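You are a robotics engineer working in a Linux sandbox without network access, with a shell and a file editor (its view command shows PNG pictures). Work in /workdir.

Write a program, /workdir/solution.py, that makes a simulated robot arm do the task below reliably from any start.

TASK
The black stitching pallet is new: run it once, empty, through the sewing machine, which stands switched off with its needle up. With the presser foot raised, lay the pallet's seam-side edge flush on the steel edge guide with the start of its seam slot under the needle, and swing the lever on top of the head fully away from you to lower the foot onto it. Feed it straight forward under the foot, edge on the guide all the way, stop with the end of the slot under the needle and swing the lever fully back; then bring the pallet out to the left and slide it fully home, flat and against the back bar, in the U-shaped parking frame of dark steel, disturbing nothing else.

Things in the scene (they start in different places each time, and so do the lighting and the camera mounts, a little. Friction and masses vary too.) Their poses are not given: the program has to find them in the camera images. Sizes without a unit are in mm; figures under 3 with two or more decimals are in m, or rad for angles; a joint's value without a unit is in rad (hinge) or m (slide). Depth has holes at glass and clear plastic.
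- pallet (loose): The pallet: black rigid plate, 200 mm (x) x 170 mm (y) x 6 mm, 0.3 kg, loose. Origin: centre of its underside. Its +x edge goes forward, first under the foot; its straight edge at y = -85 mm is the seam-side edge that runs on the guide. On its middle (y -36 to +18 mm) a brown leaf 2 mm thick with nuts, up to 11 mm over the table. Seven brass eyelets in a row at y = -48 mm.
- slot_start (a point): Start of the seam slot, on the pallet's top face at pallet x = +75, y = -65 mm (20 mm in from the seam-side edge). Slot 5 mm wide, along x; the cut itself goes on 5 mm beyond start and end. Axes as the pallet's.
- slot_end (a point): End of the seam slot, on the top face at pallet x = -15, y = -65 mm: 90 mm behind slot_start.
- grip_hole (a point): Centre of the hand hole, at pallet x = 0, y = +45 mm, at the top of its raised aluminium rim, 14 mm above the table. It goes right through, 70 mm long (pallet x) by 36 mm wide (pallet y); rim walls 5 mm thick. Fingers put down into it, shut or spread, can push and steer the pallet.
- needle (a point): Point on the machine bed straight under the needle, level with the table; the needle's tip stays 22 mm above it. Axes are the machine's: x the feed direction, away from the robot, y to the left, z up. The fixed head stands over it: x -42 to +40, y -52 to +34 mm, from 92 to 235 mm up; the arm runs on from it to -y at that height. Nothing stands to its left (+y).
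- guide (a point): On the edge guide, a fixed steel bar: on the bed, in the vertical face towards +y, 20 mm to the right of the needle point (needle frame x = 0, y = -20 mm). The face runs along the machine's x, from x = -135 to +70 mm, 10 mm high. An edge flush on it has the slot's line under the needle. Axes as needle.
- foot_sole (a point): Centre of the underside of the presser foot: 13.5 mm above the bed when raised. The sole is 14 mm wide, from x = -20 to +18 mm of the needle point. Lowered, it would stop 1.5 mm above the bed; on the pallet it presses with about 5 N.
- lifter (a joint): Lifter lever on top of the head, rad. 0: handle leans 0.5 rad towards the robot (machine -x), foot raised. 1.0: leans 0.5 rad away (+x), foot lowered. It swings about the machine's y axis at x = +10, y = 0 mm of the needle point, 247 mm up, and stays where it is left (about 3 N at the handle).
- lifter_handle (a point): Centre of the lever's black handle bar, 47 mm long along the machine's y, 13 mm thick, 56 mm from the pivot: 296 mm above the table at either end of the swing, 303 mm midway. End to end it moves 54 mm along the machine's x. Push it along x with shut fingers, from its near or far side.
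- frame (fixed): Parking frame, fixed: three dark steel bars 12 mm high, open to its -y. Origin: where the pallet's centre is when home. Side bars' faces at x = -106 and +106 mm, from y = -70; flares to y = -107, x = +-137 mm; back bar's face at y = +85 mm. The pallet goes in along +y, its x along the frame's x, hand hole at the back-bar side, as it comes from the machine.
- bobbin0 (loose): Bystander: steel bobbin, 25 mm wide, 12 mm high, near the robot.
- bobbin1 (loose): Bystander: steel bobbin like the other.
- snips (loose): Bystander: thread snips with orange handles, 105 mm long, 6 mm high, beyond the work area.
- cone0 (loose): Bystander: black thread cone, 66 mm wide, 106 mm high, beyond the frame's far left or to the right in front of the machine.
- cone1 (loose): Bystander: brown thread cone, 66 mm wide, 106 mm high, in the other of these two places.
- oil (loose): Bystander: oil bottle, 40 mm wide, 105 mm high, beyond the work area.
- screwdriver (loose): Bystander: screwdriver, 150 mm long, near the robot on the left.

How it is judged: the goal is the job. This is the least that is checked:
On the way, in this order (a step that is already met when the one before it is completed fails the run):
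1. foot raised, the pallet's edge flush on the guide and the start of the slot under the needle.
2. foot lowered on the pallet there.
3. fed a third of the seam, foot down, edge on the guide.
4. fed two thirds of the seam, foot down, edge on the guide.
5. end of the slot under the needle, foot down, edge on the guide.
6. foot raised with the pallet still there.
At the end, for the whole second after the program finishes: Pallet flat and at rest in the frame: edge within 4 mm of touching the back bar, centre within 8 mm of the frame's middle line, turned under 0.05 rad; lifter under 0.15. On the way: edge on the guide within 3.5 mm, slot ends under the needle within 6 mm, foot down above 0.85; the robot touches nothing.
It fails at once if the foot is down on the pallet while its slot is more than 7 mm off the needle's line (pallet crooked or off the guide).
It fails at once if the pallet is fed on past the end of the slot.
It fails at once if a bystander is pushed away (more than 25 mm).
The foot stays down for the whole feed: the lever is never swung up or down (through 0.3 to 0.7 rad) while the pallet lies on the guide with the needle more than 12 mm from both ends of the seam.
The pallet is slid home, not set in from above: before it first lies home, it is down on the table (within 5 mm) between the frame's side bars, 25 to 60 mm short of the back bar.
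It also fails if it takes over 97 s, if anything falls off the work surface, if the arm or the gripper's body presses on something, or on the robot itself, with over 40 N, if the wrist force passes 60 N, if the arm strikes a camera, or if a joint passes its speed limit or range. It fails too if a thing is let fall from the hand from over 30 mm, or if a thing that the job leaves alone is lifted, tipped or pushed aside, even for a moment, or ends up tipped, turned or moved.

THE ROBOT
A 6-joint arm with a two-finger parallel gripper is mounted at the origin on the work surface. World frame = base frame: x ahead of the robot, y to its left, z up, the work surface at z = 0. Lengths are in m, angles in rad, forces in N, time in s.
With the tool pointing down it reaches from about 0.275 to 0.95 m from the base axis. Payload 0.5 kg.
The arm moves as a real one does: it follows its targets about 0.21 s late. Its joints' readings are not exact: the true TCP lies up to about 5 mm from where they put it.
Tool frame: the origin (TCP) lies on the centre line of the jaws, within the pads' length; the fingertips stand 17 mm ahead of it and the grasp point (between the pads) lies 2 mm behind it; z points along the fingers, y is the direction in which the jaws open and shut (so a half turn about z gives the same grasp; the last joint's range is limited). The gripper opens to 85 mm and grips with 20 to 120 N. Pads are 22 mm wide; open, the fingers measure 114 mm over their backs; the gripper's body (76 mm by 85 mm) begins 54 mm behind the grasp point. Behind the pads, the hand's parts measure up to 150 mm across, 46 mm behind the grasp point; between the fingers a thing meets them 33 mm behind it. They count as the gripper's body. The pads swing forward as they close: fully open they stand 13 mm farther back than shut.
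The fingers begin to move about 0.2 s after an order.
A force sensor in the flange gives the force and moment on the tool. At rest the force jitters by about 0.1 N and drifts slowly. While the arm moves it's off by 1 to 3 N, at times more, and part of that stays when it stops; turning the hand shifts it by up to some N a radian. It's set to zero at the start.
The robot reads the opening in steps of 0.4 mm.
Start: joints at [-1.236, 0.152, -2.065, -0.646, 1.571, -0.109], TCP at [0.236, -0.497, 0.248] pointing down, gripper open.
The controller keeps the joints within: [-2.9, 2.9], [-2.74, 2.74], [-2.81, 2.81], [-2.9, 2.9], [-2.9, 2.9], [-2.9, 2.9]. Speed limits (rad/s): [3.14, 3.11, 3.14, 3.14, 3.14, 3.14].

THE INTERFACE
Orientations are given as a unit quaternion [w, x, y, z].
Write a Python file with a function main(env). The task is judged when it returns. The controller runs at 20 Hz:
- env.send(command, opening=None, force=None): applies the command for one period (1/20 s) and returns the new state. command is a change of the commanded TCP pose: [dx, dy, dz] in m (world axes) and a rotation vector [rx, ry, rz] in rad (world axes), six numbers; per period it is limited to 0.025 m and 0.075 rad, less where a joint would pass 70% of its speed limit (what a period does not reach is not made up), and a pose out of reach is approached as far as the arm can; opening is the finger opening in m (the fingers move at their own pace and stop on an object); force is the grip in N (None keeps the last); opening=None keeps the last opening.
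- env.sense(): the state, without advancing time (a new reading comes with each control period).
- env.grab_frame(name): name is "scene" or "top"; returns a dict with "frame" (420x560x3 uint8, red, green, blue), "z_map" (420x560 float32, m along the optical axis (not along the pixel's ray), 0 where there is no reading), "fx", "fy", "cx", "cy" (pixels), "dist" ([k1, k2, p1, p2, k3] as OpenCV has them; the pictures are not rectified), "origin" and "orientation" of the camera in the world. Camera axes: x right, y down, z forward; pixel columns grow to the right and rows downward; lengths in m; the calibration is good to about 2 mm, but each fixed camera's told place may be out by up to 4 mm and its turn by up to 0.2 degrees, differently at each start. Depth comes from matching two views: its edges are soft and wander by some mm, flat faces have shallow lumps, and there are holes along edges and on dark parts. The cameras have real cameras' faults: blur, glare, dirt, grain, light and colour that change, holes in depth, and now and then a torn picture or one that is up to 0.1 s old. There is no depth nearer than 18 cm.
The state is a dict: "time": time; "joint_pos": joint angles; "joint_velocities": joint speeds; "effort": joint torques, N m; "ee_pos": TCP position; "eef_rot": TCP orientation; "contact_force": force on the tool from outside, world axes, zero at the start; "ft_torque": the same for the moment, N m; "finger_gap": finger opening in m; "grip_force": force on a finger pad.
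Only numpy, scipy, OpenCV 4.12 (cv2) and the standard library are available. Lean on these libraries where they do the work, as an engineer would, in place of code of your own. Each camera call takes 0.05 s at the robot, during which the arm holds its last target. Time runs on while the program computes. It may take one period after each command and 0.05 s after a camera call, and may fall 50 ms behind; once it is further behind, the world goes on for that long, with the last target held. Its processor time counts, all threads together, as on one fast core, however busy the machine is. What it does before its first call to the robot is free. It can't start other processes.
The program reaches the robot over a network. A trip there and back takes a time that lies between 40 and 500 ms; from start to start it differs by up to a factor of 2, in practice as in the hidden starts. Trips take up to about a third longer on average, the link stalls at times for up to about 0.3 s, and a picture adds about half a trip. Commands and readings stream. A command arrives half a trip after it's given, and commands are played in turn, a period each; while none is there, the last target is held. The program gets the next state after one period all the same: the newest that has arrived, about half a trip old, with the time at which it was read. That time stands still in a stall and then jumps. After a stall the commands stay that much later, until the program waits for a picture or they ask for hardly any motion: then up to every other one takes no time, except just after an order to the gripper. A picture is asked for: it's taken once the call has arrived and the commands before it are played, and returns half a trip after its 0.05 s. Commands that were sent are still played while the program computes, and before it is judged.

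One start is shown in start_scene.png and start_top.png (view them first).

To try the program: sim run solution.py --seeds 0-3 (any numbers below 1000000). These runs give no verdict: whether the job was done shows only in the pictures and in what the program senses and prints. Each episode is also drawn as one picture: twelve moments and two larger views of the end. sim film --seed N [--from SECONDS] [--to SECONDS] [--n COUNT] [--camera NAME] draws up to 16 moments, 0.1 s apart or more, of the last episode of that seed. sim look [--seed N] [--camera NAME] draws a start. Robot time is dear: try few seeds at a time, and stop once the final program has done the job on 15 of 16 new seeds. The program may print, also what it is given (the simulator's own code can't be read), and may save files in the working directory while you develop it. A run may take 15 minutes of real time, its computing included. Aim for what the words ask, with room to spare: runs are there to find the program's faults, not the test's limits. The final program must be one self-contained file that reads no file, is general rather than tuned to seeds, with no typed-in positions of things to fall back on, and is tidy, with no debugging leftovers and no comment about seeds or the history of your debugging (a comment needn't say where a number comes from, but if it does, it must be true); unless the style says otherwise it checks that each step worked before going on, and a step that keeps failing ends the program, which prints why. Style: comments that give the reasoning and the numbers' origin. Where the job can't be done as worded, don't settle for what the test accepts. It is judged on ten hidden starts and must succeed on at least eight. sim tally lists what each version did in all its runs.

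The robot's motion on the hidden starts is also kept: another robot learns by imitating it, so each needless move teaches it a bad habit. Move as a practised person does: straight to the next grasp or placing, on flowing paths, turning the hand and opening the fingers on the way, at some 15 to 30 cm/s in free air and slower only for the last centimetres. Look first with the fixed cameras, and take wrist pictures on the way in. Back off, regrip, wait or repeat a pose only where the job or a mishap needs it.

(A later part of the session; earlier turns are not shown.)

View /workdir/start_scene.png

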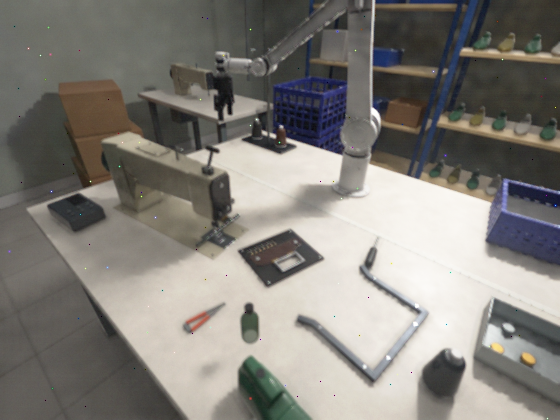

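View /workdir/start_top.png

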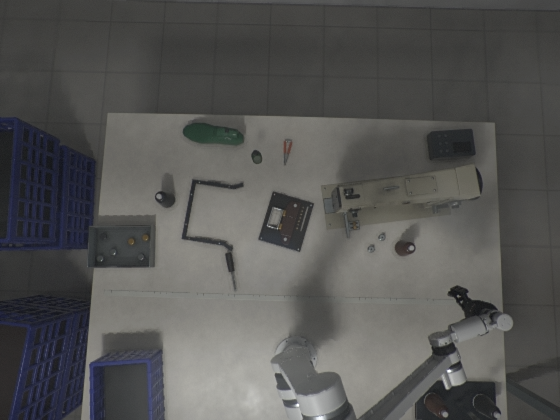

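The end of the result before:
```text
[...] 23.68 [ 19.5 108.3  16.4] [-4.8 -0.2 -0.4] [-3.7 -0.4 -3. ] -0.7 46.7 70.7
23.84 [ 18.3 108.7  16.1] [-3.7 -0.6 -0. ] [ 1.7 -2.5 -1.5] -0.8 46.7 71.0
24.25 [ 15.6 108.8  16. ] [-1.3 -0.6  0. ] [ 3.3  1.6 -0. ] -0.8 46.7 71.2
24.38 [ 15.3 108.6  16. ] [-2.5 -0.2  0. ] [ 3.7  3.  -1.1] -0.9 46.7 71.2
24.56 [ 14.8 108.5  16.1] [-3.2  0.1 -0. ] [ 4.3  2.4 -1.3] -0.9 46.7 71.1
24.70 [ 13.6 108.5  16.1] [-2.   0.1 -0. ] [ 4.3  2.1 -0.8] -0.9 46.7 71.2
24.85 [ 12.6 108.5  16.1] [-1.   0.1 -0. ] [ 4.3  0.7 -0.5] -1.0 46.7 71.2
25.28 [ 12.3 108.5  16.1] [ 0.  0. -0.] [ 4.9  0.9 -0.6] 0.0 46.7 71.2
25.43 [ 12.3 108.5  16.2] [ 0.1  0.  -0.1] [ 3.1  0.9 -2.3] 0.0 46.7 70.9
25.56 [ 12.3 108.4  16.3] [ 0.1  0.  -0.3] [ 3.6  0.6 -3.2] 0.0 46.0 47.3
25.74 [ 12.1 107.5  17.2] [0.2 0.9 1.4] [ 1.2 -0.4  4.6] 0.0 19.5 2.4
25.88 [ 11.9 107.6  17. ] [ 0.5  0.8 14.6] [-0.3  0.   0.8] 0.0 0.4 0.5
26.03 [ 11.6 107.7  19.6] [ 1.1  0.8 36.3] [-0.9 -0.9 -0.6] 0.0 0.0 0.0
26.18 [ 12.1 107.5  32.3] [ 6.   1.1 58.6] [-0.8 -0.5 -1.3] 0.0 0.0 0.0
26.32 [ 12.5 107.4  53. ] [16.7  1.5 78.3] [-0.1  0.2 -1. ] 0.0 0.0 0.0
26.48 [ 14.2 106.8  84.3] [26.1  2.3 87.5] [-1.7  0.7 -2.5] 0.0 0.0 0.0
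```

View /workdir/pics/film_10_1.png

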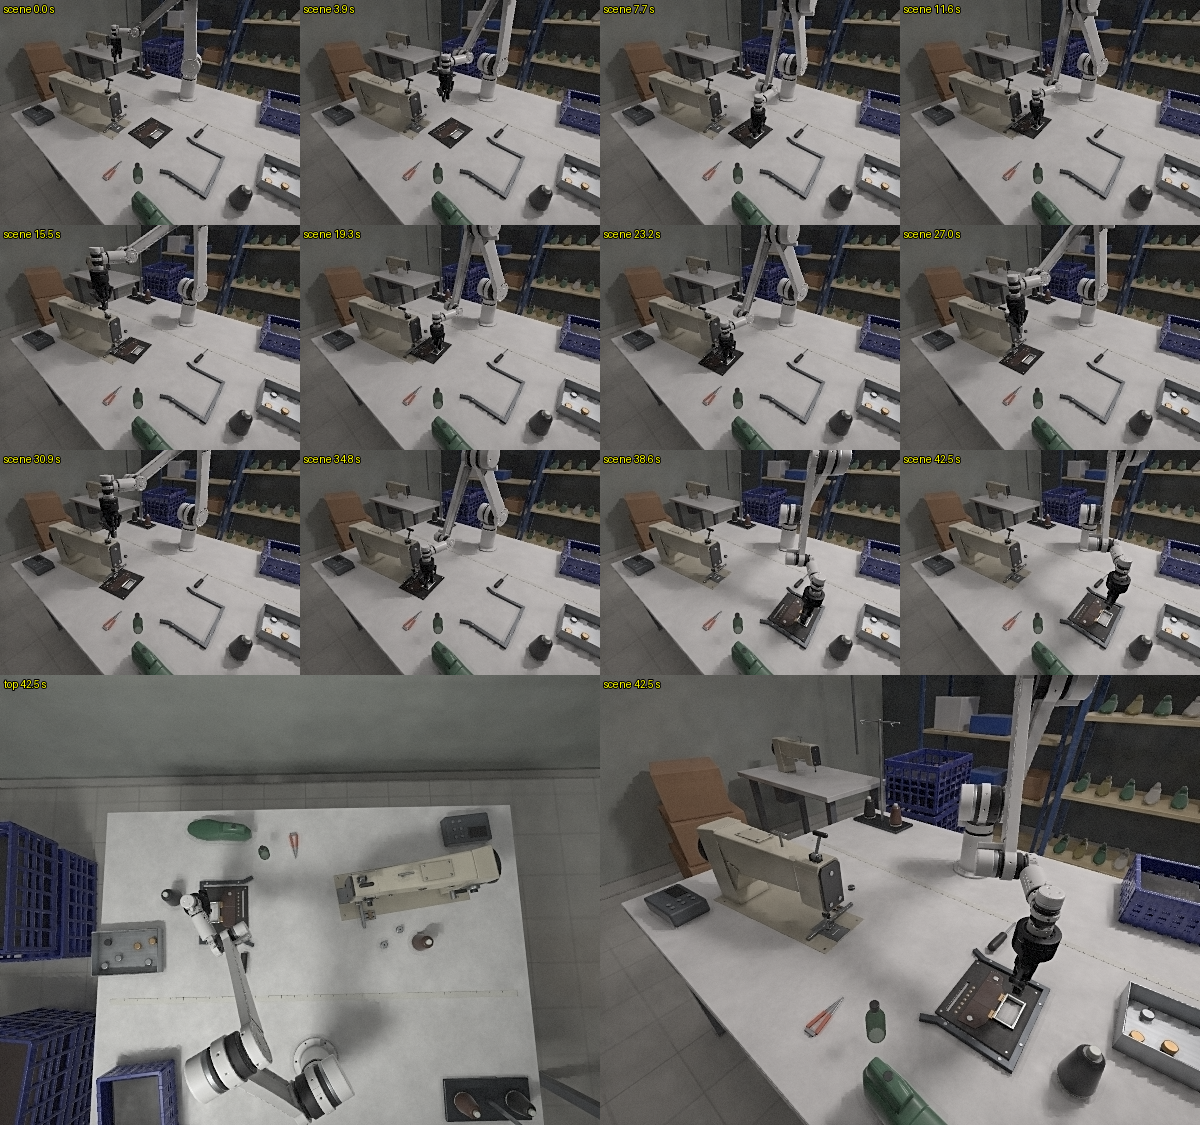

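```bash
cd /workdir; python3 - <<'E'
s=open("solution.py").read()
def between(a,b,new):
    global s
    assert s.count(a)==1,(a,s.count(a)); i=s.index(a); j=s.index(b,i); s=s[:i]+new+s[j:]
between("        # Aiming 1 mm into the guide","        for _ in range(TRIES):",'''        # Aiming 1 mm into the guide keeps the edge on it.  The foot's drag twists even the firm grip by
        # up to 0.02 rad (measured), which would swing the rear of the edge off the guide, so the hand
        # turns as much the other way.  The drag also bends the fingers back by about 1 mm.
        lean, twist, bend = np.array([0, -1 * MM]), np.array([0, 0, 0, 0.02]), np.array([1 * MM, 0])
        arm.move([(self.holding(self.machine, SEAM_START + lean + (8 * MM, 0)) + twist, FEED_SPEED, 4 * MM),
                  (self.holding(self.machine, SEAM_END + lean + bend) + twist, FEED_SPEED, 0)])
        # With much friction the arm stops a few mm short; the picture tells what is left to feed.
''')
open("solution.py","w").write(s)
from ed import edit
edit(("self.unloaded, self.z_trim, self.opening = None, 0.0, 0.0","self.unloaded, self.z_trim, self.opening = None, 0.0, ENTRY_GAP"),
("LEVER_SPEED, 0)], end_speed=LEVER_TOUCH)","LEVER_SPEED, 0)], end_speed=LEVER_TOUCH, opening=0.0)"))
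E
cat >> evl.py <<'E'
    R=np.eye(3);R[:2,:2]=rot2(m[2]); L=[s for c_,tr,s in log if s["grip_force"]>60]
    for s in L[2::8]:
        Rm=Rotation.from_quat(s["eef_rot"],scalar_first=True).apply([0,-1,0])
        print("      feed",(s["ee_pos"]-np.r_[m[:2],0])@R*1000,(s["contact_force"]-L[0]["contact_force"])@R,"Tz %.2f yaw %.3f"%(s["ft_torque"][2]-L[0]["ft_torque"][2],np.arctan2(Rm[1],Rm[0])-m[2]))
E
cat solution.py wrap.py > dev.py; sim run dev.py --seeds 0-3 | tee out.txt; python3 evl.py $(grep saved out.txt | awk '{print $2}')
```

```text
seed 0: ran (42.73 s, 1.03 s of it while the program computed)
  peaks (forces smoothed over 0.04 s; joint_speed as a share of its limit): {'wrist_N': 25.69, 'joint_speed': 0.24}
  printed:
      1.2 s  pallet [0.5214 0.0458 0.1444] machine [ 0.6075 -0.1875 -0.1491] frame [ 0.5439  0.3511 -0.1514]   hold [ 0. 45.]
     11.5 s  seam start: off by +0.8 mm in x, -0.6 mm in y, +0.000 rad   hold [-0.3 44.4]
     15.6 s  lever away: stop met +0.7 mm from where expected   hold [-0.3 44.4]
     23.7 s  seam end: off by -2.6 mm in x, -0.0 mm in y, -0.018 rad   hold [ 1.2 42. ]
     24.6 s  seam end: off by -0.6 mm in x, +0.6 mm in y, -0.008 rad   hold [ 1.9 41.3]
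     29.3 s  lever back: stop met +0.4 mm from where expected   hold [ 1.9 41.3]
     39.5 s  parked: off by -0.4 mm in x, -0.3 mm in y, -0.008 rad   hold [ 1.3 44.8]
    Done: the pallet has been through the machine and is parked.
    saved 60750
seed 1: ran (40.57 s, 0.84 s of it while the program computed)
  peaks (forces smoothed over 0.04 s; joint_speed as a share of its limit): {'wrist_N': 24.56, 'joint_speed': 0.26}
  printed:
      1.1 s  pallet [ 0.4961  0.0316 -0.0581] machine [ 0.6002 -0.1531  0.1498] frame [0.5431 0.3253 0.0142]   hold [ 0. 45.]
     11.2 s  seam start: off by +1.7 mm in x, -0.4 mm in y, +0.018 rad   hold [-1.4 44.8]
     15.4 s  lever away: stop met +0.1 mm from where expected   hold [-1.4 44.8]
     23.4 s  seam end: off by -1.1 mm in x, -0.8 mm in y, -0.011 rad   hold [ 0.6 43.3]
     27.9 s  lever back: stop met +1.0 mm from where expected   hold [ 0.6 43.3]
     37.1 s  parked: off by -2.2 mm in x, -0.6 mm in y, +0.006 rad   hold [ 1.8 42.7]
    Done: the pallet has been through the machine and is parked.
    saved 60016
seed 2: ran (40.59 s, 0.92 s of it while the program computed)
  peaks (forces smoothed over 0.04 s; joint_speed as a share of its limit): {'wrist_N': 21.57, 'joint_speed': 0.26}
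  printed:
      1.2 s  pallet [ 0.4833  0.0218 -0.0043] machine [ 0.6099 -0.1833 -0.0823] frame [0.5629 0.35   0.1435]   hold [ 0. 45.]
     10.9 s  seam start: off by -0.9 mm in x, +1.9 mm in y, +0.002 rad   hold [ 2.3 43.6]
     14.9 s  lever away: stop met +0.5 mm from where expected   hold [ 2.3 43.6]
     22.8 s  seam end: off by -0.6 mm in x, +0.9 mm in y, -0.000 rad   hold [ 2.1 44.9]
     27.4 s  lever back: stop met +1.8 mm from where expected   hold [ 2.1 44.9]
     37.3 s  parked: off by -1.4 mm in x, -0.3 mm in y, -0.004 rad   hold [ 2.9 46.6]
    Done: the pallet has been through the machine and is parked.
    saved 60986
seed 3: ran (38.11 s, 1.02 s of it while the program computed)
  peaks (forces smoothed over 0.04 s; joint_speed as a share of its limit): {'wrist_N': 20.19, 'joint_speed': 0.28}
  printed:
      0.9 s  pallet [ 0.4847  0.0343 -0.2173] machine [ 0.5753 -0.1869  0.0339] frame [0.5543 0.3297 0.0094]   hold [ 0. 45.]
     10.4 s  seam start: off by +2.6 mm in x, +0.1 mm in y, +0.011 rad   hold [-2.  45.2]
     14.3 s  lever away: stop met -0.6 mm from where expected   hold [-2.  45.2]
     21.9 s  seam end: off by -1.4 mm in x, -1.1 mm in y, -0.022 rad   hold [ 0.  43.6]
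     26.1 s  lever back: stop met +1.1 mm from where expected   hold [ 0.  43.6]
     35.0 s  parked: off by -3.6 mm in x, -0.3 mm in y, -0.003 rad   hold [ 2.7 42.7]
    Done: the pallet has been through the machine and is parked.
    saved 57525
seed 0 drawn, picture: /workdir/pics/film_14_0.png
seed 1 drawn, picture: /workdir/pics/film_14_1.png
seed 2 drawn, picture: /workdir/pics/film_14_2.png
seed 3 drawn, picture: /workdir/pics/film_14_3.png
4 run
60750
   lever away depth [ 1.   1.  -0.3] scene colour [ 0.3  0.2 -4.4] top colour [-2.1  1.9 -7.8] handle 1
   lever back depth [  0.5   0.5 -20.9] scene colour [  0.6   0.  -12.7] top colour [-2.2  0.5 -9.2] handle -1
   end depth [-0.3 -0.  -3.4] scene colour [-6989.1   -11.2     1.5] top colour [-25285.4  25259.9     16.7] handle -1
      feed [-74.3 108.3  16.4] [ 0.1 -0.3  0.2] Tz -0.01 yaw 0.000
      feed [-67.1 107.9  16.1] [-10.9   6.9   8.5] Tz -1.02 yaw 0.011
      feed [-48.3 107.6  16. ] [-15.8  13.8  16.3] Tz -1.17 yaw 0.012
      feed [-37.  107.4  16. ] [-15.3  14.2  12.9] Tz -1.31 yaw 0.013
      feed [-17.6 107.2  16. ] [-12.8  12.8   8.5] Tz -1.28 yaw 0.013
      feed [  1.1 107.   16. ] [-11.9  12.2   5.6] Tz -1.27 yaw 0.013
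      feed [ 12.6 106.9  16. ] [-10.4  12.1   4.1] Tz -1.26 yaw 0.013
      feed [ 13.1 106.9  16. ] [-10.   11.2   2.5] Tz -1.27 yaw 0.013
      feed [ 15.8 106.9  16. ] [-10.6  11.4   4.6] Tz -1.14 yaw 0.012
60016
   lever away depth [ 1.7 -0.3  2.4] scene colour [ 1.1  0.3 -3.7] top colour [ 2.3  1.9 -6.3] handle 1
   lever back depth [ -0.4  -0.6 -23.7] scene colour [-0.7 -0.8 -9. ] top colour [-1.3  1.5 -7.1] handle -1
   end depth [-1.8 -0.6  7.7] scene colour [-1.8  0.3 -3.4] top colour [-66.8 -44.6 -26.3] handle -1
      feed [-73.7 109.2  16.3] [-0.   0.2 -0. ] Tz 0.00 yaw -0.000
      feed [-67.4 108.4  15.9] [-9.4  8.6  8.3] Tz -0.71 yaw 0.013
      feed [-48.9 108.1  15.9] [-10.1   9.   11. ] Tz -1.25 yaw 0.017
      feed [-29.5 107.9  15.9] [-7.5  7.7  5.3] Tz -1.24 yaw 0.017
      feed [-10.6 107.7  15.9] [-5.4  6.4  2.5] Tz -1.18 yaw 0.017
      feed [  9.  107.6  15.9] [-5.3  6.4  2. ] Tz -1.14 yaw 0.017
      feed [ 13.8 107.5  15.8] [-5.8  6.   3.2] Tz -1.11 yaw 0.017
60986
   lever away depth [0.7 1.6 9.6] scene colour [-0.5  1.  -8.1] top colour [-0.7  4.3 -9.5] handle 1
   lever back depth [ -0.    0.9 -11.2] scene colour [-0.5 -0.  -8.3] top colour [-0.4  1.9 -7.3] handle -1
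   end depth [-1.7 -0.1 -4.6] scene colour [ 0.7  2.3 -4.8] top colour [ 1187.3 12440.8    -2.9] handle -1
      feed [-74.5 111.9  16.8] [-0.2 -0.4 -0.3] Tz -0.01 yaw 0.000
      feed [-66.4 111.6  16.2] [-12.7   9.9  10.7] Tz -1.47 yaw 0.009
      feed [-48.1 111.3  16.1] [-14.3  11.1  11.4] Tz -1.94 yaw 0.013
      feed [-28.2 111.1  16.1] [-11.5  10.2   6.5] Tz -1.93 yaw 0.013
      feed [ -8.5 110.9  16.1] [-10.    8.4   4.3] Tz -1.77 yaw 0.013
      feed [ 10.9 110.8  16.1] [-9.5  8.5  3.1] Tz -1.65 yaw 0.014
      feed [ 16.  110.8  16.1] [-10.    7.9   3. ] Tz -1.59 yaw 0.014
57525
   lever away depth [ 1.2  1.8 17.6] scene colour [2.  1.  2.7] top colour [ 1.3  0.9 -0.4] handle 1
   lever back depth [  0.2   0.5 -15.3] scene colour [-1.4 -0.5 -7.5] top colour [ -1.8   1.1 -10.9] handle -1
   end depth [-4.  -0.1 -0.6] scene colour [-12.3   7.2  -3.1] top colour [ 6.6  0.8 -5.2] handle -1
      feed [-72.5 109.7  16.7] [ 0.   0.2 -0.2] Tz -0.01 yaw -0.001
      feed [-64.6 108.3  16.2] [-15.    7.8  13.1] Tz -0.86 yaw 0.014
      feed [-46.  108.   16.2] [-13.6   7.2  10.1] Tz -1.22 yaw 0.016
      feed [-25.9 107.8  16.2] [-9.2  5.8  3.7] Tz -1.18 yaw 0.017
      feed [ -5.5 107.7  16.2] [-7.8  5.6  2.1] Tz -1.07 yaw 0.017
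      feed [ 11.3 107.5  16.2] [-8.   4.7  2.8] Tz -1.02 yaw 0.017
      feed [ 13.  107.5  16.1] [-7.7  4.9  3.1] Tz -0.92 yaw 0.017
```

```bash
cd /workdir; python3 - <<'E'
s=open("solution.py").read()
def between(a,b,new):
    global s
    assert s.count(a)==1,(a,s.count(a)); i=s.index(a); j=s.index(b,i); s=s[:i]+new+s[j:]
between("        touched = arm.touch(push,","        return [(over_head(stop",'''        earlier = np.inf
        for _ in range(TRIES):
            touched = arm.touch(push, 16 * MM, LEVER_TOUCH)
            beyond = (arm.pose - over_head(stop))[:3] @ push
            self.report(f"lever {'away' if side > 0 else 'back'}: pushed to {beyond / MM:+.1f} mm of its expected stop")
            # Resistance that comes early is the stop only if it comes at the same place again.
            if touched and (beyond > -3.5 * MM or (abs(beyond - earlier) < MM and beyond > -7 * MM)):
                break
            earlier = beyond
            arm.move([(arm.target - np.append(push, 0) * 5 * MM, LEVER_SPEED, 0)])
            arm.settle()
        else:
            raise JobError("the lever does not swing to its stop")
        self.lever = side
''')
open("solution.py","w").write(s)
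from ed import edit
edit(("        return (np.abs(error) < tolerance).all() and abs(skew) < 0.035","        # With the pallet partly hidden its turn reads up to 0.025 rad out (measured).\n        return (np.abs(error) < tolerance).all() and abs(skew) < 0.045"))
E
cat > v7.py <<'E'
import pickle,sys,numpy as np,solution as S
for name in sys.argv[1:]:
    log,pics,ev,m,fr,o=pickle.load(open(f"data/r_{name}.pkl",'rb'))
    class E:
        def grab_frame(s,n): return s.f
    e=E(); e.f=pics[0][2]; c=S.Camera(e); out=[]
    for n,s,f in pics[3:]:
        if n!="scene" or s["ee_pos"][2]>.05: continue
        e.f=f; P=c.look(); L=P[abs(P[...,2]-.298)<.012]; x,y=S.to_local(m,L[:,:2]).T; x=x[(abs(y)<.03)&(abs(x-.01)<.045)]
        out.append(((x<.01).sum().item(),(x>.01).sum().item()))
    print(out)
E
python3 v7.py 60750 60016 60986 57525
(cat solution.py | sed 's/above = hand_pose(self.pallet, HOLE, 0.14)/above = hand_pose(self.pallet, HOLE + (0, 0.010), 0.14)/'; cat wrap.py) > dev_miss.py; sim run dev_miss.py --seeds 4 | tee out.txt;  python3 lg.py $(grep saved out.txt | awk '{print $2}') 3 4.5 13
```

```text
[(29, 0), (31, 0), (0, 41), (0, 42), (0, 38), (24, 0), (24, 0)]
[(31, 0), (41, 0), (0, 46), (0, 42), (37, 0), (40, 0)]
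[(21, 0), (32, 0), (0, 40), (0, 35), (26, 0), (25, 0)]
[(35, 0), (31, 0), (0, 33), (0, 37), (32, 0), (26, 0)]
seed 4: ran (46.43 s, 0.82 s of it while the program computed)
  peaks (forces smoothed over 0.04 s; joint_speed as a share of its limit): {'wrist_N': 21.95, 'joint_speed': 0.27}
  printed:
      1.0 s  pallet [ 0.5127  0.0324 -0.2109] machine [ 0.6283 -0.1723 -0.1312] frame [ 0.5636  0.3417 -0.0066]   hold [ 0. 45.]
      6.1 s  the fingers missed the hand hole   hold [ 0. 45.]
      7.5 s  the fingers missed the hand hole   hold [ 0. 45.]
     14.1 s  seam start: off by +0.5 mm in x, -0.3 mm in y, -0.003 rad   hold [-1.3 46.1]
     18.2 s  lever away: pushed to -0.0 mm of its expected stop   hold [-1.3 46.1]
     21.7 s  the fingers missed the hand hole   hold [-1.3 46.1]
     22.8 s  the fingers missed the hand hole   hold [-1.3 46.1]
     29.2 s  seam end: off by -1.2 mm in x, -1.0 mm in y, -0.006 rad   hold [ 0.2 39.1]
     33.6 s  lever back: pushed to +1.8 mm of its expected stop   hold [ 0.2 39.1]
     43.4 s  parked: off by -0.5 mm in x, -0.4 mm in y, +0.001 rad   hold [ 0.9 41.4]
    Done: the pallet has been through the machine and is parked.
    saved 62827
seed 4 drawn, picture: /workdir/pics/film_15_4.png
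1 run
4.58 [-141.6  228.9  110.7] [  4.7  13.7 -74.1] [-0.5  4.2 -1.1] 0.0 29.9 0.0
4.74 [-139.4  238.3   78.2] [  2.5   4.3 -42.7] [0.6 2.3 0.6] 0.0 29.9 0.0
4.89 [-139.2  240.8   55.2] [  2.3   1.8 -19.7] [0.1 3.6 0.4] 0.0 29.9 0.0
5.03 [-138.6  241.5   43. ] [ 1.7  1.1 -7.5] [-0.9  2.9 -0.2] 0.0 29.9 0.0
5.18 [-137.2  242.    38.7] [ 0.2  0.7 -3.7] [-0.4  2.6  0.2] 0.0 29.9 0.0
5.33 [-136.6  242.2   37.6] [-0.4  0.5 -4.1] [-0.1  2.1  0.8] 0.0 29.9 0.0
5.48 [-136.5  242.2   36.2] [-0.4  0.4 -4.2] [-0.2  2.5  0.4] 0.0 29.9 0.0
5.63 [-136.7  242.2   34.4] [-0.3  0.4 -3.9] [-0.3  2.8  0.3] 0.0 29.9 0.0
5.78 [-136.7  242.2   32.7] [-0.2  0.4 -3.7] [-0.6  2.6  0.4] 0.0 29.9 0.0
5.94 [-136.7  242.2   31.1] [-0.2  0.4 -3.6] [-0.9  2.4  0.6] 0.0 29.9 0.0
6.08 [-136.2  242.3   30.4] [-0.7  0.4  0. ] [-5.8  0.9 12.2] 0.0 29.9 6.0
6.22 [-135.6  242.4   30.3] [-1.3  0.3  4.9] [-7.9  0.4 18.5] 0.0 29.9 8.9
6.38 [-135.7  242.4   30.5] [-1.   2.6  8.4] [-1.6  1.6  9.5] 0.0 29.9 4.6
6.54 [-136.7  242.6   33.6] [0.3 7.1 1.9] [ 0.1  2.6 -0.2] 0.0 29.9 0.0
6.69 [-136.9  245.6   36.5] [ 0.5  4.  -2.5] [-0.1  1.9 -0.8] 0.0 29.9 0.0
6.84 [-136.   248.4   37.3] [-0.4  1.3 -4.8] [ 0.   2.6 -0.2] 0.0 29.9 0.0
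6.99 [-135.9  249.1   36.3] [-0.5  0.6 -4.8] [ 0.4  2.1 -0. ] 0.0 29.9 0.0
7.14 [-136.2  249.1   33.8] [-0.1  0.5 -3.8] [0.  2.3 0. ] 0.0 29.9 0.0
7.28 [-136.2  249.1   32.4] [-0.2  0.5 -3.9] [-0.2  2.4  0.8] 0.0 29.9 0.0
7.42 [-136.2  249.2   30.9] [-0.2  0.5 -3.9] [-0.5  2.6  0.3] 0.0 29.9 0.0
7.58 [-135.5  249.3   30.4] [-0.9  0.3  0.8] [-7.7  0.4 15.1] 0.0 29.9 7.6
7.73 [-135.   249.4   30.4] [-1.3  0.1  8.2] [-8.7  0.3 17.2] 0.0 29.9 8.7
7.88 [-135.8  249.3   30.7] [-1.2 -7.3  7.1] [1.4 2.9 0.2] 0.0 29.9 0.1
8.03 [-135.3  249.3   35.9] [ -2.2 -13.7  -0.4] [-0.4  3.6  0.2] 0.0 29.9 0.0
8.18 [-135.3  244.1   37.9] [-2.2 -8.5 -3.9] [-0.1  1.8 -0. ] 0.0 29.9 0.0
8.34 [-136.8  237.9   36.7] [-0.7 -2.3 -4.2] [-1.  3. -0.] 0.0 29.9 0.0
8.47 [-136.1  236.3   37. ] [-1.4 -0.6 -5.5] [-0.7  3.1  0. ] 0.0 29.9 0.0
8.62 [-136.3  235.7   35.4] [-1.2 -0.  -4.4] [-0.1  2.2  0.2] 0.0 29.9 0.0
8.78 [-137.1  235.4   32.9] [-0.4  0.3 -3.4] [-0.3  2.7  0.6] 0.0 29.9 0.0
8.92 [-137.2  235.3   32. ] [-0.3  0.4 -4. ] [-0.4  2.6  0.5] 0.0 29.9 0.0
9.07 [-137.4  235.2   30.3] [-0.1  0.5 -3.8] [-0.3  2.   0.5] 0.0 29.9 0.0
9.24 [-137.7  235.2   28.5] [ 0.2  0.5 -3.5] [0.1 2.5 0.8] 0.0 29.9 0.0
9.39 [-137.9  235.1   26.9] [ 0.4  0.6 -3.4] [-0.3  2.4  0.8] 0.0 29.9 0.0
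9.54 [-138.1  235.1   25.3] [ 0.6  0.6 -3.3] [-0.7  2.3  1.2] 0.0 29.9 0.0
9.68 [-138.3  235.1   23.8] [ 0.9  0.6 -2.8] [0.  2.5 0.9] 0.0 29.9 0.0
9.83 [-138.6  235.    22.2] [ 1.1  0.7 -1.9] [0.2 2.2 0.2] 0.0 29.9 0.0
9.98 [-138.6  235.    21.2] [ 1.1  0.7 -1.7] [0.1 1.8 0.6] 0.0 29.9 0.0
10.14 [-137.7  235.2   20.8] [ 0.2  0.5 -2. ] [-0.5  2.7  0.5] 0.0 29.9 0.0
10.28 [-137.5  235.2   20.2] [-0.   0.5 -2.2] [-0.9  1.8  0.9] 0.0 29.9 0.3
10.44 [-137.3  235.2   19.5] [-0.2  0.5 -2.2] [-1.3  1.3  1.3] 0.0 29.9 0.5
10.58 [-137.2  235.2   18.8] [-0.3  0.5 -2.3] [-0.7  1.2  1.1] 0.0 29.9 0.6
10.74 [-137.2  235.2   18. ] [-0.3  0.5 -2.2] [-1.1  0.9  1. ] 0.0 29.9 0.7
10.88 [-137.2  235.2   17.3] [-0.3  0.5 -2.3] [-0.9  1.3  1.2] 0.0 29.9 0.6
11.04 [-137.1  235.2   16.6] [-0.4  0.5 -2.4] [-5.4  0.5  8.1] 0.0 29.9 4.0
11.19 [-137.   235.2   16.6] [-0.4  0.5  0.1] [-12.6  -1.4  19. ] 0.0 29.9 9.5
11.33 [-136.9  235.3   16.6] [-0.5  0.4  0. ] [-7.7  0.3 13.3] 0.0 29.9 6.8
11.49 [-137.   235.3   16.5] [-0.5  0.4  0.2] [ 0.2  1.8 -1. ] 0.0 43.3 4.2
11.91 [-137.3  235.2   16.2] [ 0.2 -0.2  0.4] [-0.2  2.7  3. ] -0.0 44.0 21.2
12.04 [-137.4  235.2   16.3] [ 5.4 -7.7  0.3] [ 0.5  2.7 -0.7] -0.1 44.0 20.9
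12.20 [-136.8  233.2   16.4] [ 15.9 -22.6   0.2] [-1.1  4.1 -0.4] -0.2 44.0 20.9
12.30 [-133.6  228.3   17. ] [ 27.2 -40.   -0.4] [-2.3  3.  -2.4] -0.2 44.0 20.9
12.51 [-117.9  207.8   20. ] [ 26.2 -41.8  -3.4] [-0.2  2.1 -1.5] -0.3 44.0 20.8
12.64 [-108.4  192.7   19.3] [ 29.1 -49.9  -2.7] [-1.2  3.4 -1.5] -0.4 44.0 20.9
12.81 [-93.7 170.1  19.1] [ 17.5 -46.   -2.5] [ 0.4  3.1 -1.6] -0.5 44.0 20.9
12.95 [-82.3 149.   19.2] [  6.2 -32.7  -2.6] [-0.6  2.2 -1.7] -0.6 44.0 20.9
```

```bash
cd /workdir; python3 lg.py 62827 2 20.6 25.5; cat > v8.py <<'E'
import pickle,sys,numpy as np,solution as S,cv2
from scipy.spatial.transform import Rotation
im=np.full((1300,2000,3),255,np.uint8); cols=[(255,0,0),(0,160,0),(0,0,255),(0,0,0),(200,0,200)]
for k,name in enumerate(sys.argv[1:]):
    log,pics,ev,m,fr,o=pickle.load(open(f"data/r_{name}.pkl",'rb'))
    class E:
        def grab_frame(s,n): return s.f
    e=E(); e.f=pics[0][2]; c=S.Camera(e)
    for n,s,f in [p for p in pics[3:] if p[0]=="scene" and p[1]["ee_pos"][2]<.05][:2]:
        e.f=f; P=c.look().reshape(-1,3); j=Rotation.from_quat(s["eef_rot"],scalar_first=True).apply([0,-1,0])
        Q=np.c_[S.to_local(np.r_[s["ee_pos"][:2],np.arctan2(j[1],j[0])],P[:,:2]),P[:,2]-s["ee_pos"][2]]*1000
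        Q=Q[(abs(Q[:,0])<85)&(abs(Q[:,1])<60)&(Q[:,2]>0)&(Q[:,2]<290)]
        for x,y,z in Q:
            im[int(1250-z*4),int(350+x*4)]=cols[k]; im[int(1250-z*4),int(950+y*4)]=cols[k]
            for i,(a,b) in enumerate(((60,85),(95,115),(120,140),(145,165),(170,190),(195,225))):
                if a<z<b: im[int(220+i//2*420-y*3),int(1420+i%2*380+x*3*(abs(x)<60))]=cols[k]
for z in range(0,300,50): cv2.putText(im,str(z),(1180,1250-z*4),0,.6,(0,0,0))
cv2.line(im,(350,0),(350,1300),(200,200,200));cv2.line(im,(950,0),(950,1300),(200,200,200))
cv2.imwrite("pics/r.png",im)
E
python3 v8.py 60750 60016 60986 57525 62827
```

View /workdir/pics/r.png

```text
20.63 [-73.7 111.9  52.1] [ -2.    0.1 -20.5] [-1.1  1.8  0.3] 0.0 29.9 0.0
20.73 [-74.4 112.   42.5] [ -1.3   0.  -10.8] [-1.   1.7  0.3] 0.0 29.9 0.0
20.82 [-75.  112.   37.3] [-0.7 -0.  -5.7] [-0.4  1.6  0.8] 0.0 29.9 0.0
20.93 [-75.1 112.   35. ] [-0.5 -0.  -3.8] [-0.9  1.9  0.1] 0.0 29.9 0.0
21.04 [-75.2 112.   33.9] [-0.5 -0.  -3.8] [-1.5  2.3  0.5] 0.0 29.9 0.0
21.13 [-75.3 112.1  33.3] [-0.3 -0.  -4.1] [-1.5  2.4  1. ] 0.0 29.9 0.0
21.23 [-75.5 112.1  32.2] [-0.2 -0.1 -4.1] [-0.7  2.   0.7] 0.0 29.9 0.0
21.32 [-75.7 112.1  31.2] [ 0.  -0.1 -4. ] [-0.4  2.2  1. ] 0.0 29.9 0.0
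21.43 [-75.9 112.1  29.8] [ 0.3 -0.1 -3.7] [-0.4  2.6  0.4] 0.0 29.9 0.0
21.54 [-76.1 112.   28.5] [ 0.5 -0.  -3.4] [-1.   2.3  0.3] 0.0 29.9 0.0
21.62 [-76.1 111.9  27.8] [ 0.4  0.1 -3.6] [-0.8  1.9  3.4] 0.0 29.9 1.1
21.74 [-76.1 111.6  26.9] [0.4 0.5 0.6] [-0.1 -0.2  2.8] 0.0 29.9 1.5
21.84 [-76.2 111.5  25.7] [0.6 0.5 3.8] [-0.6 -1.4  3.3] 0.0 29.9 2.0
21.94 [-76.2 111.5  25.4] [0.5 0.6 9. ] [-1.  -1.9  3.5] 0.0 29.9 2.0
22.03 [-76.3 111.5  25.4] [0.7 3.  9.5] [ 2.2 -0.9  1.8] 0.0 29.9 2.1
22.13 [-77.  111.7  27.2] [1.3 6.5 5. ] [-0.9 -0.  -1.8] 0.0 29.9 1.0
22.23 [-75.7 112.2  31.9] [-0.   6.8 -0.8] [-0.1  2.6 -0.5] 0.0 29.9 0.0
22.32 [-75.2 113.4  33.6] [-0.5  5.6 -3.5] [-0.4  2.1 -0.3] 0.0 29.9 0.0
22.43 [-75.3 116.   33.6] [-0.4  3.  -4.4] [-0.2  2.8 -0.3] 0.0 29.9 0.0
22.54 [-75.4 117.6  33.6] [-0.3  1.4 -5.4] [-0.4  2.3 -0.3] 0.0 29.9 0.0
22.64 [-75.3 118.2  32.8] [-0.4  0.8 -4.6] [-0.5  2.1 -0. ] 0.0 29.9 0.0
22.73 [-75.7 118.5  31.1] [-0.   0.5 -4. ] [-0.4  2.   0.5] 0.0 29.9 0.0
22.82 [-75.5 118.6  30.3] [-0.2  0.5  0. ] [-8.9  1.7 14.4] 0.0 29.9 7.2
22.94 [-75.3 118.6  30.3] [-0.4  0.4  2.3] [-10.3   1.4  17.2] 0.0 29.9 8.7
23.04 [-75.3 118.6  30.2] [-0.4 -1.3  5.7] [-11.6   1.6  19.1] 0.0 29.9 9.5
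23.12 [-75.3 118.6  30.2] [-0.4 -7.5  3.6] [-10.9   1.3  17.8] 0.0 29.9 8.9
23.24 [-76.1 118.6  30.9] [  0.5 -12.6   1.1] [-0.6  1.9  0.7] 0.0 29.9 0.0
23.33 [-75.9 117.8  32.2] [  0.2 -12.8  -1. ] [-0.3  2.6 -0.3] 0.0 29.9 0.0
23.42 [-75.6 114.2  32.6] [-0.1 -9.1 -2.4] [-0.6  3.1 -0.1] 0.0 29.9 0.0
23.54 [-75.4 108.6  32.6] [-0.3 -3.6 -3.4] [-0.7  2.7 -0.7] 0.0 29.9 0.0
23.63 [-75.  106.4  32.8] [-0.7 -1.4 -4.7] [-0.5  2.5 -0.8] 0.0 29.9 0.0
23.74 [-74.3 105.3  33.3] [-1.4 -0.3 -5.6] [-1.   2.1  0.3] 0.0 29.9 0.0
23.83 [-74.3 104.9  32.3] [-1.4  0.1 -4.7] [-0.2  2.3  1.1] 0.0 29.9 0.0
23.94 [-74.9 104.7  30.3] [-0.8  0.3 -3.6] [-0.7  2.4 -0. ] 0.0 29.9 0.0
24.02 [-75.1 104.7  29.3] [-0.6  0.3 -3.6] [-0.3  2.8  0.5] 0.0 29.9 0.0
24.12 [-75.2 104.6  28.6] [-0.5  0.4 -3.9] [-0.4  2.   0.5] 0.0 29.9 0.0
24.24 [-75.3 104.6  27.5] [-0.3  0.4 -3.8] [-0.5  2.3  0.4] 0.0 29.9 0.0
24.33 [-75.5 104.6  26.4] [-0.2  0.4 -3.8] [-0.9  2.7  0.1] 0.0 29.9 0.0
24.44 [-75.7 104.6  25.2] [ 0.   0.4 -3.6] [-0.5  2.2  0.2] 0.0 29.9 0.0
24.53 [-75.8 104.6  24.2] [ 0.1  0.4 -3.6] [-0.7  2.2  0.3] 0.0 29.9 0.0
24.64 [-76.  104.6  23.1] [ 0.3  0.4 -3.4] [-0.4  2.4  0.6] 0.0 29.9 0.0
24.74 [-76.1 104.6  22. ] [ 0.5  0.4 -3.3] [-0.4  2.3  0.2] 0.0 29.9 0.0
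24.84 [-76.3 104.6  20.9] [ 0.6  0.4 -3.3] [-0.4  2.   0.4] 0.0 29.9 0.0
24.94 [-76.4 104.6  19.9] [ 0.7  0.4 -3.2] [-0.7  1.9  0.1] 0.0 29.9 0.0
25.02 [-76.  104.6  19.3] [ 0.3  0.4 -3.1] [-0.7  1.3  0.7] 0.0 29.9 0.0
25.13 [-75.7 104.6  18.3] [-0.   0.4 -2.2] [0.1 2.7 0.4] 0.0 29.9 0.0
25.23 [-75.6 104.6  17.5] [-0.1  0.4 -1.3] [-0.4  2.5  0.6] 0.0 29.9 0.0
25.33 [-75.6 104.6  17. ] [-0.1  0.4 -0.8] [-0.7  1.9  0.2] 0.0 29.9 0.0
25.44 [-75.5 104.6  16.9] [-0.2  0.4 -0.8] [-0.8  1.8  0.3] 0.0 29.9 0.0
```

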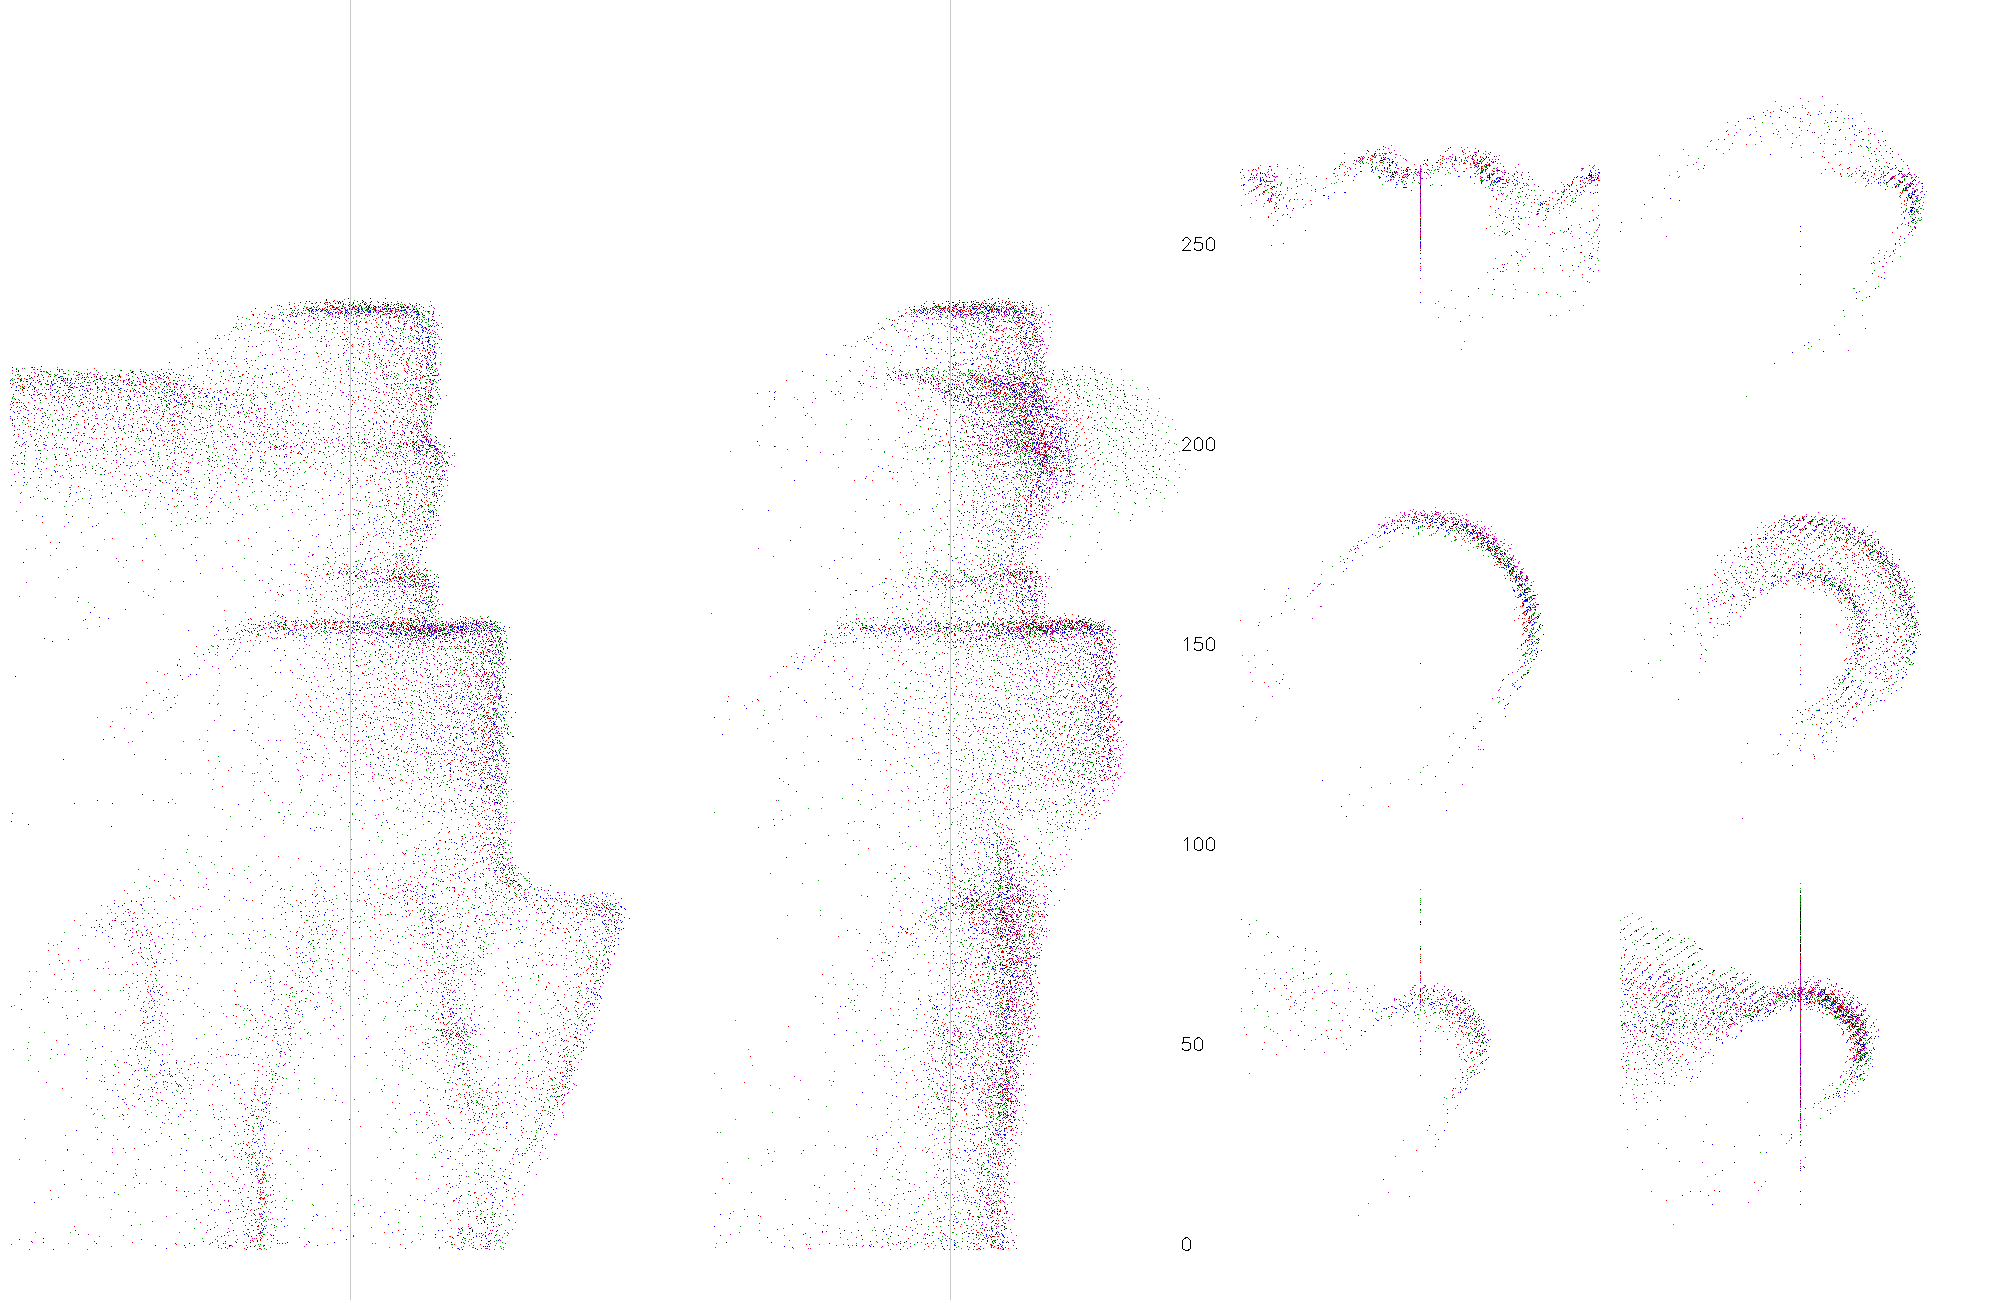

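```bash
cd /workdir; cat > v9.py <<'E'
import pickle,sys,numpy as np,solution as S,cv2
from scipy.spatial.transform import Rotation
from scipy.optimize import least_squares
np.set_printoptions(precision=1,suppress=True)
for k,name in enumerate(sys.argv[1:]):
    log,pics,ev,m,fr,o=pickle.load(open(f"data/r_{name}.pkl",'rb'))
    class E:
        def grab_frame(s,n): return s.f
    e=E(); e.f=pics[0][2]; c=S.Camera(e); print(name); fx=S.placed(S.GUIDE,m)+S.placed(S.FRAME,fr)
    for n,s,f in [p for p in pics[3:] if p[0]=="scene" and p[1]["ee_pos"][2]<.05]:
        e.f=f; P0=c.look(); P=P0.reshape(-1,3); j=Rotation.from_quat(s["eef_rot"],scalar_first=True).apply([0,-1,0]); h=np.r_[s["ee_pos"][:2],np.arctan2(j[1],j[0])]
        Q=np.c_[S.to_local(h,P[:,:2]),P[:,2]-s["ee_pos"][2]]*1000; r=np.hypot(Q[:,0],Q[:,1]); v=S.to_local(h,c.origin[:2]); v/=np.linalg.norm(v)
        A=Q[(abs(Q[:,2]-135)<14)&(abs(r-38)<10)&(Q[:,:2]@v>20)][:,:2]
        cen=least_squares(lambda p:np.linalg.norm(A-p,axis=1)-38,[0,0],loss='soft_l1').x
        c3=least_squares(lambda p:np.linalg.norm(A-p[:2],axis=1)-p[2],[0,0,38],loss='soft_l1').x
        F=Q[(abs(Q[:,2]-20)<15)&(abs(abs(Q[:,0])-30)<6)&(abs(Q[:,1]-12)<10)]
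        q=c.fit(P0,S.PALLET,np.r_[h[:2]-S.turn(h[2])@S.HOLE,h[2]],fx); hold=S.to_local(np.r_[q[:2],h[2]],h[:2])*1000
        print("  t %.1f n %d"%(s["time"],len(A)),cen,c3,"finger side %.1f"%np.median(F[:,1]),"hold",hold,"true hand in pallet",hold+cen,"F",s["contact_force"],s["grip_force"])
E
python3 v9.py 60750 60016 60986 57525 62827
```

```text
60750
  t 8.8 n 206 [-0.7  2.1] [-2.4  1.2 39.7] finger side 11.9 hold [-0.  43.9] true hand in pallet [-0.7 46. ] F [ 3.6 -0.5  1.1] 21.226687368471175
  t 11.5 n 174 [-0.   0.3] [ 1.4  2.8 35.4] finger side 11.9 hold [-0.4 44.3] true hand in pallet [-0.4 44.6] F [ 4.8 14.1  0.2] 21.135595670202747
  t 20.9 n 180 [0.1 2.3] [ 1.2  4.  36.2] finger side 12.0 hold [-0.3 42.9] true hand in pallet [-0.2 45.2] F [ 3.4 -0.7 -2.9] 70.36401059478521
  t 23.7 n 190 [ 1.7 -0.4] [ 3.3  2.9 34.9] finger side 12.8 hold [ 1.2 41.8] true hand in pallet [ 3.  41.4] F [-5.4 11.8  0.9] 71.15687282988802
  t 24.6 n 201 [1.4 0.2] [ 2.6  3.  35.3] finger side 11.6 hold [ 2.  41.5] true hand in pallet [ 3.4 41.7] F [-5.6 12.2  1.7] 71.28474382683635
  t 34.8 n 185 [0.8 1.1] [ 2.6  5.  34.4] finger side 12.1 hold [-0.  42.3] true hand in pallet [ 0.8 43.4] F [ 3.5 -2.   0.3] 20.335003982763737
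  t 39.5 n 304 [-1.3  1.1] [-2.3  0.8 38.9] finger side 11.3 hold [ 1.1 44.8] true hand in pallet [-0.2 45.9] F [ -7.3 -18.1  16.6] 22.833852069452405
60016
  t 8.8 n 201 [0.4 1.5] [ 2.7  3.2 35.5] finger side 11.6 hold [-0.2 45. ] true hand in pallet [ 0.2 46.5] F [-0.9 -0.1  0.2] 21.07944028568454
  t 11.2 n 175 [ 0.1 -1.2] [ 5.1  2.9 32.3] finger side 10.5 hold [-1.7 44.8] true hand in pallet [-1.7 43.6] F [-4.2 13.5  5.9] 21.538501301547512
  t 20.6 n 137 [ 1.1 -0.3] [ 6.1  4.2 32.2] finger side 11.3 hold [-0.8 42.9] true hand in pallet [ 0.3 42.7] F [-2.3 -0.2 -2.7] 70.31139703234658
  t 23.4 n 208 [1.1 0.3] [ 2.2  1.2 36.8] finger side 10.5 hold [ 0.3 43.3] true hand in pallet [ 1.3 43.7] F [-8.8  4.6  0.1] 70.94506195513532
  t 33.1 n 209 [0.5 0.9] [ 3.8  3.7 34.2] finger side 11.8 hold [-0.8 42.4] true hand in pallet [-0.3 43.3] F [-1.5 -0.2  0.2] 20.646679296623915
  t 37.1 n 339 [-2.4  3.3] [-4.   3.2 39.4] finger side 11.6 hold [ 1.6 42.7] true hand in pallet [-0.9 46. ] F [-10.2 -17.4  13.6] 22.17064489843324
60986
  t 8.5 n 186 [-2.8  3.5] [-1.7  4.2 36.8] finger side 12.2 hold [ 1.1 45.3] true hand in pallet [-1.8 48.8] F [ 0.9 -0.6  1.7] 21.079995513428003
  t 10.9 n 169 [-2.3  1.5] [-2.4  1.3 38.2] finger side 12.1 hold [ 2.  43.6] true hand in pallet [-0.3 45.1] F [-3.1 10.4  3.1] 21.2186957616359
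  t 20.1 n 179 [-2.3  2.1] [-1.5  3.1 36.9] finger side 11.5 hold [ 1.9 45.6] true hand in pallet [-0.4 47.7] F [ 1.5 -0.7 -2.9] 70.40523748844862
  t 22.8 n 163 [-1.3  1.8] [-0.5  3.1 36.7] finger side 11.7 hold [ 2.1 44.9] true hand in pallet [ 0.8 46.7] F [-7.8  7.7  0.7] 71.02896297583356
  t 32.9 n 153 [-1.7  2.9] [-2.8  0.6 40.3] finger side 12.9 hold [ 1.  45.9] true hand in pallet [-0.7 48.8] F [-0.8 -1.3 -0.3] 20.27878901688382
  t 37.3 n 318 [-3.  4.] [ 0.   3.9 35.3] finger side 8.2 hold [ 3.  46.8] true hand in pallet [-0.  50.8] F [ -4.6 -15.1   9.7] 21.902835709042847
57525
  t 8.2 n 194 [-1.6  3.5] [ 1.4  6.7 34.1] finger side 12.6 hold [-0. 45.] true hand in pallet [-1.6 48.4] F [ 1.2 -1.5  3. ] 21.084703209344298
  t 10.4 n 169 [1.4 1.2] [ 1.5  1.2 37.9] finger side 13.1 hold [-2.  45.3] true hand in pallet [-0.7 46.5] F [ 0.6 11.2  0.2] 20.939926507417113
  t 19.4 n 168 [1.5 2.6] [ 2.   3.1 37.4] finger side 13.9 hold [-1.1 43.7] true hand in pallet [ 0.4 46.3] F [-0.1 -1.3 -3.1] 70.28863376006484
  t 21.9 n 190 [-0.3  4.2] [ 1.7  6.1 35.6] finger side 14.6 hold [ 0.2 43.6] true hand in pallet [-0.1 47.8] F [-8.2  3.1  0.3] 71.53670123079792
  t 31.0 n 185 [0.2 3.7] [ 1.1  4.7 36.8] finger side 14.1 hold [-1.3 42.3] true hand in pallet [-1.1 46.1] F [ 0.6 -0.4 -0.7] 20.26857193792239
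  t 35.0 n 283 [-2.2  4.6] [-0.3  4.9 36.3] finger side 16.3 hold [ 2.9 42.7] true hand in pallet [ 0.6 47.2] F [ -6.4 -13.5   8.7] 21.676256500650197
62827
  t 11.8 n 200 [0.  3.8] [ 1.5  5.7 35.9] finger side 13.6 hold [-1.2 47.3] true hand in pallet [-1.1 51.1] F [1.1 2.7 0.7] 21.002046901267022
  t 14.1 n 192 [0.9 3.9] [ 3.5  7.4 34.2] finger side 13.7 hold [-1.7 46.1] true hand in pallet [-0.8 50. ] F [-4.1 14.2  2.2] 21.03949107346125
  t 25.9 n 177 [0.7 3.5] [ 4.2  8.9 32.6] finger side 15.1 hold [-0.9 40. ] true hand in pallet [-0.3 43.5] F [-0.2  2.  -2. ] 70.39933701977134
  t 26.2 n 198 [2.  3.8] [ 4.7  7.6 34. ] finger side 15.4 hold [-0.3 40. ] true hand in pallet [ 1.7 43.8] F [-0.5  2.1 -2.2] 70.40480090305209
  t 26.4 n 177 [1.4 3.7] [ 3.4  6.3 35.1] finger side 14.5 hold [-1.5 39.9] true hand in pallet [-0.2 43.6] F [-0.3  2.1 -2.2] 70.4059761017561
  t 26.6 n 174 [1.5 3.4] [ 3.7  6.6 34.7] finger side 14.3 hold [-0.8 40.2] true hand in pallet [ 0.6 43.7] F [-0.5  2.1 -2. ] 70.4071619734168
  t 29.2 n 204 [1.4 3. ] [ 2.9  5.8 35.2] finger side 15.4 hold [-0.2 39.1] true hand in pallet [ 1.3 42.1] F [-9.2 14.3  2. ] 71.2305537192151
  t 39.0 n 198 [1.3 4.2] [ 1.8  5.2 37. ] finger side 15.0 hold [-0.5 39.2] true hand in pallet [ 0.8 43.4] F [-0.8  2.4  0.3] 20.385244684293866
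  t 43.4 n 251 [-1.1  3.7] [-2.1  3.5 38.9] finger side 14.2 hold [ 1.  41.4] true hand in pallet [-0.1 45.1] F [ -8.3 -12.4  11.5] 22.167316367849708
```

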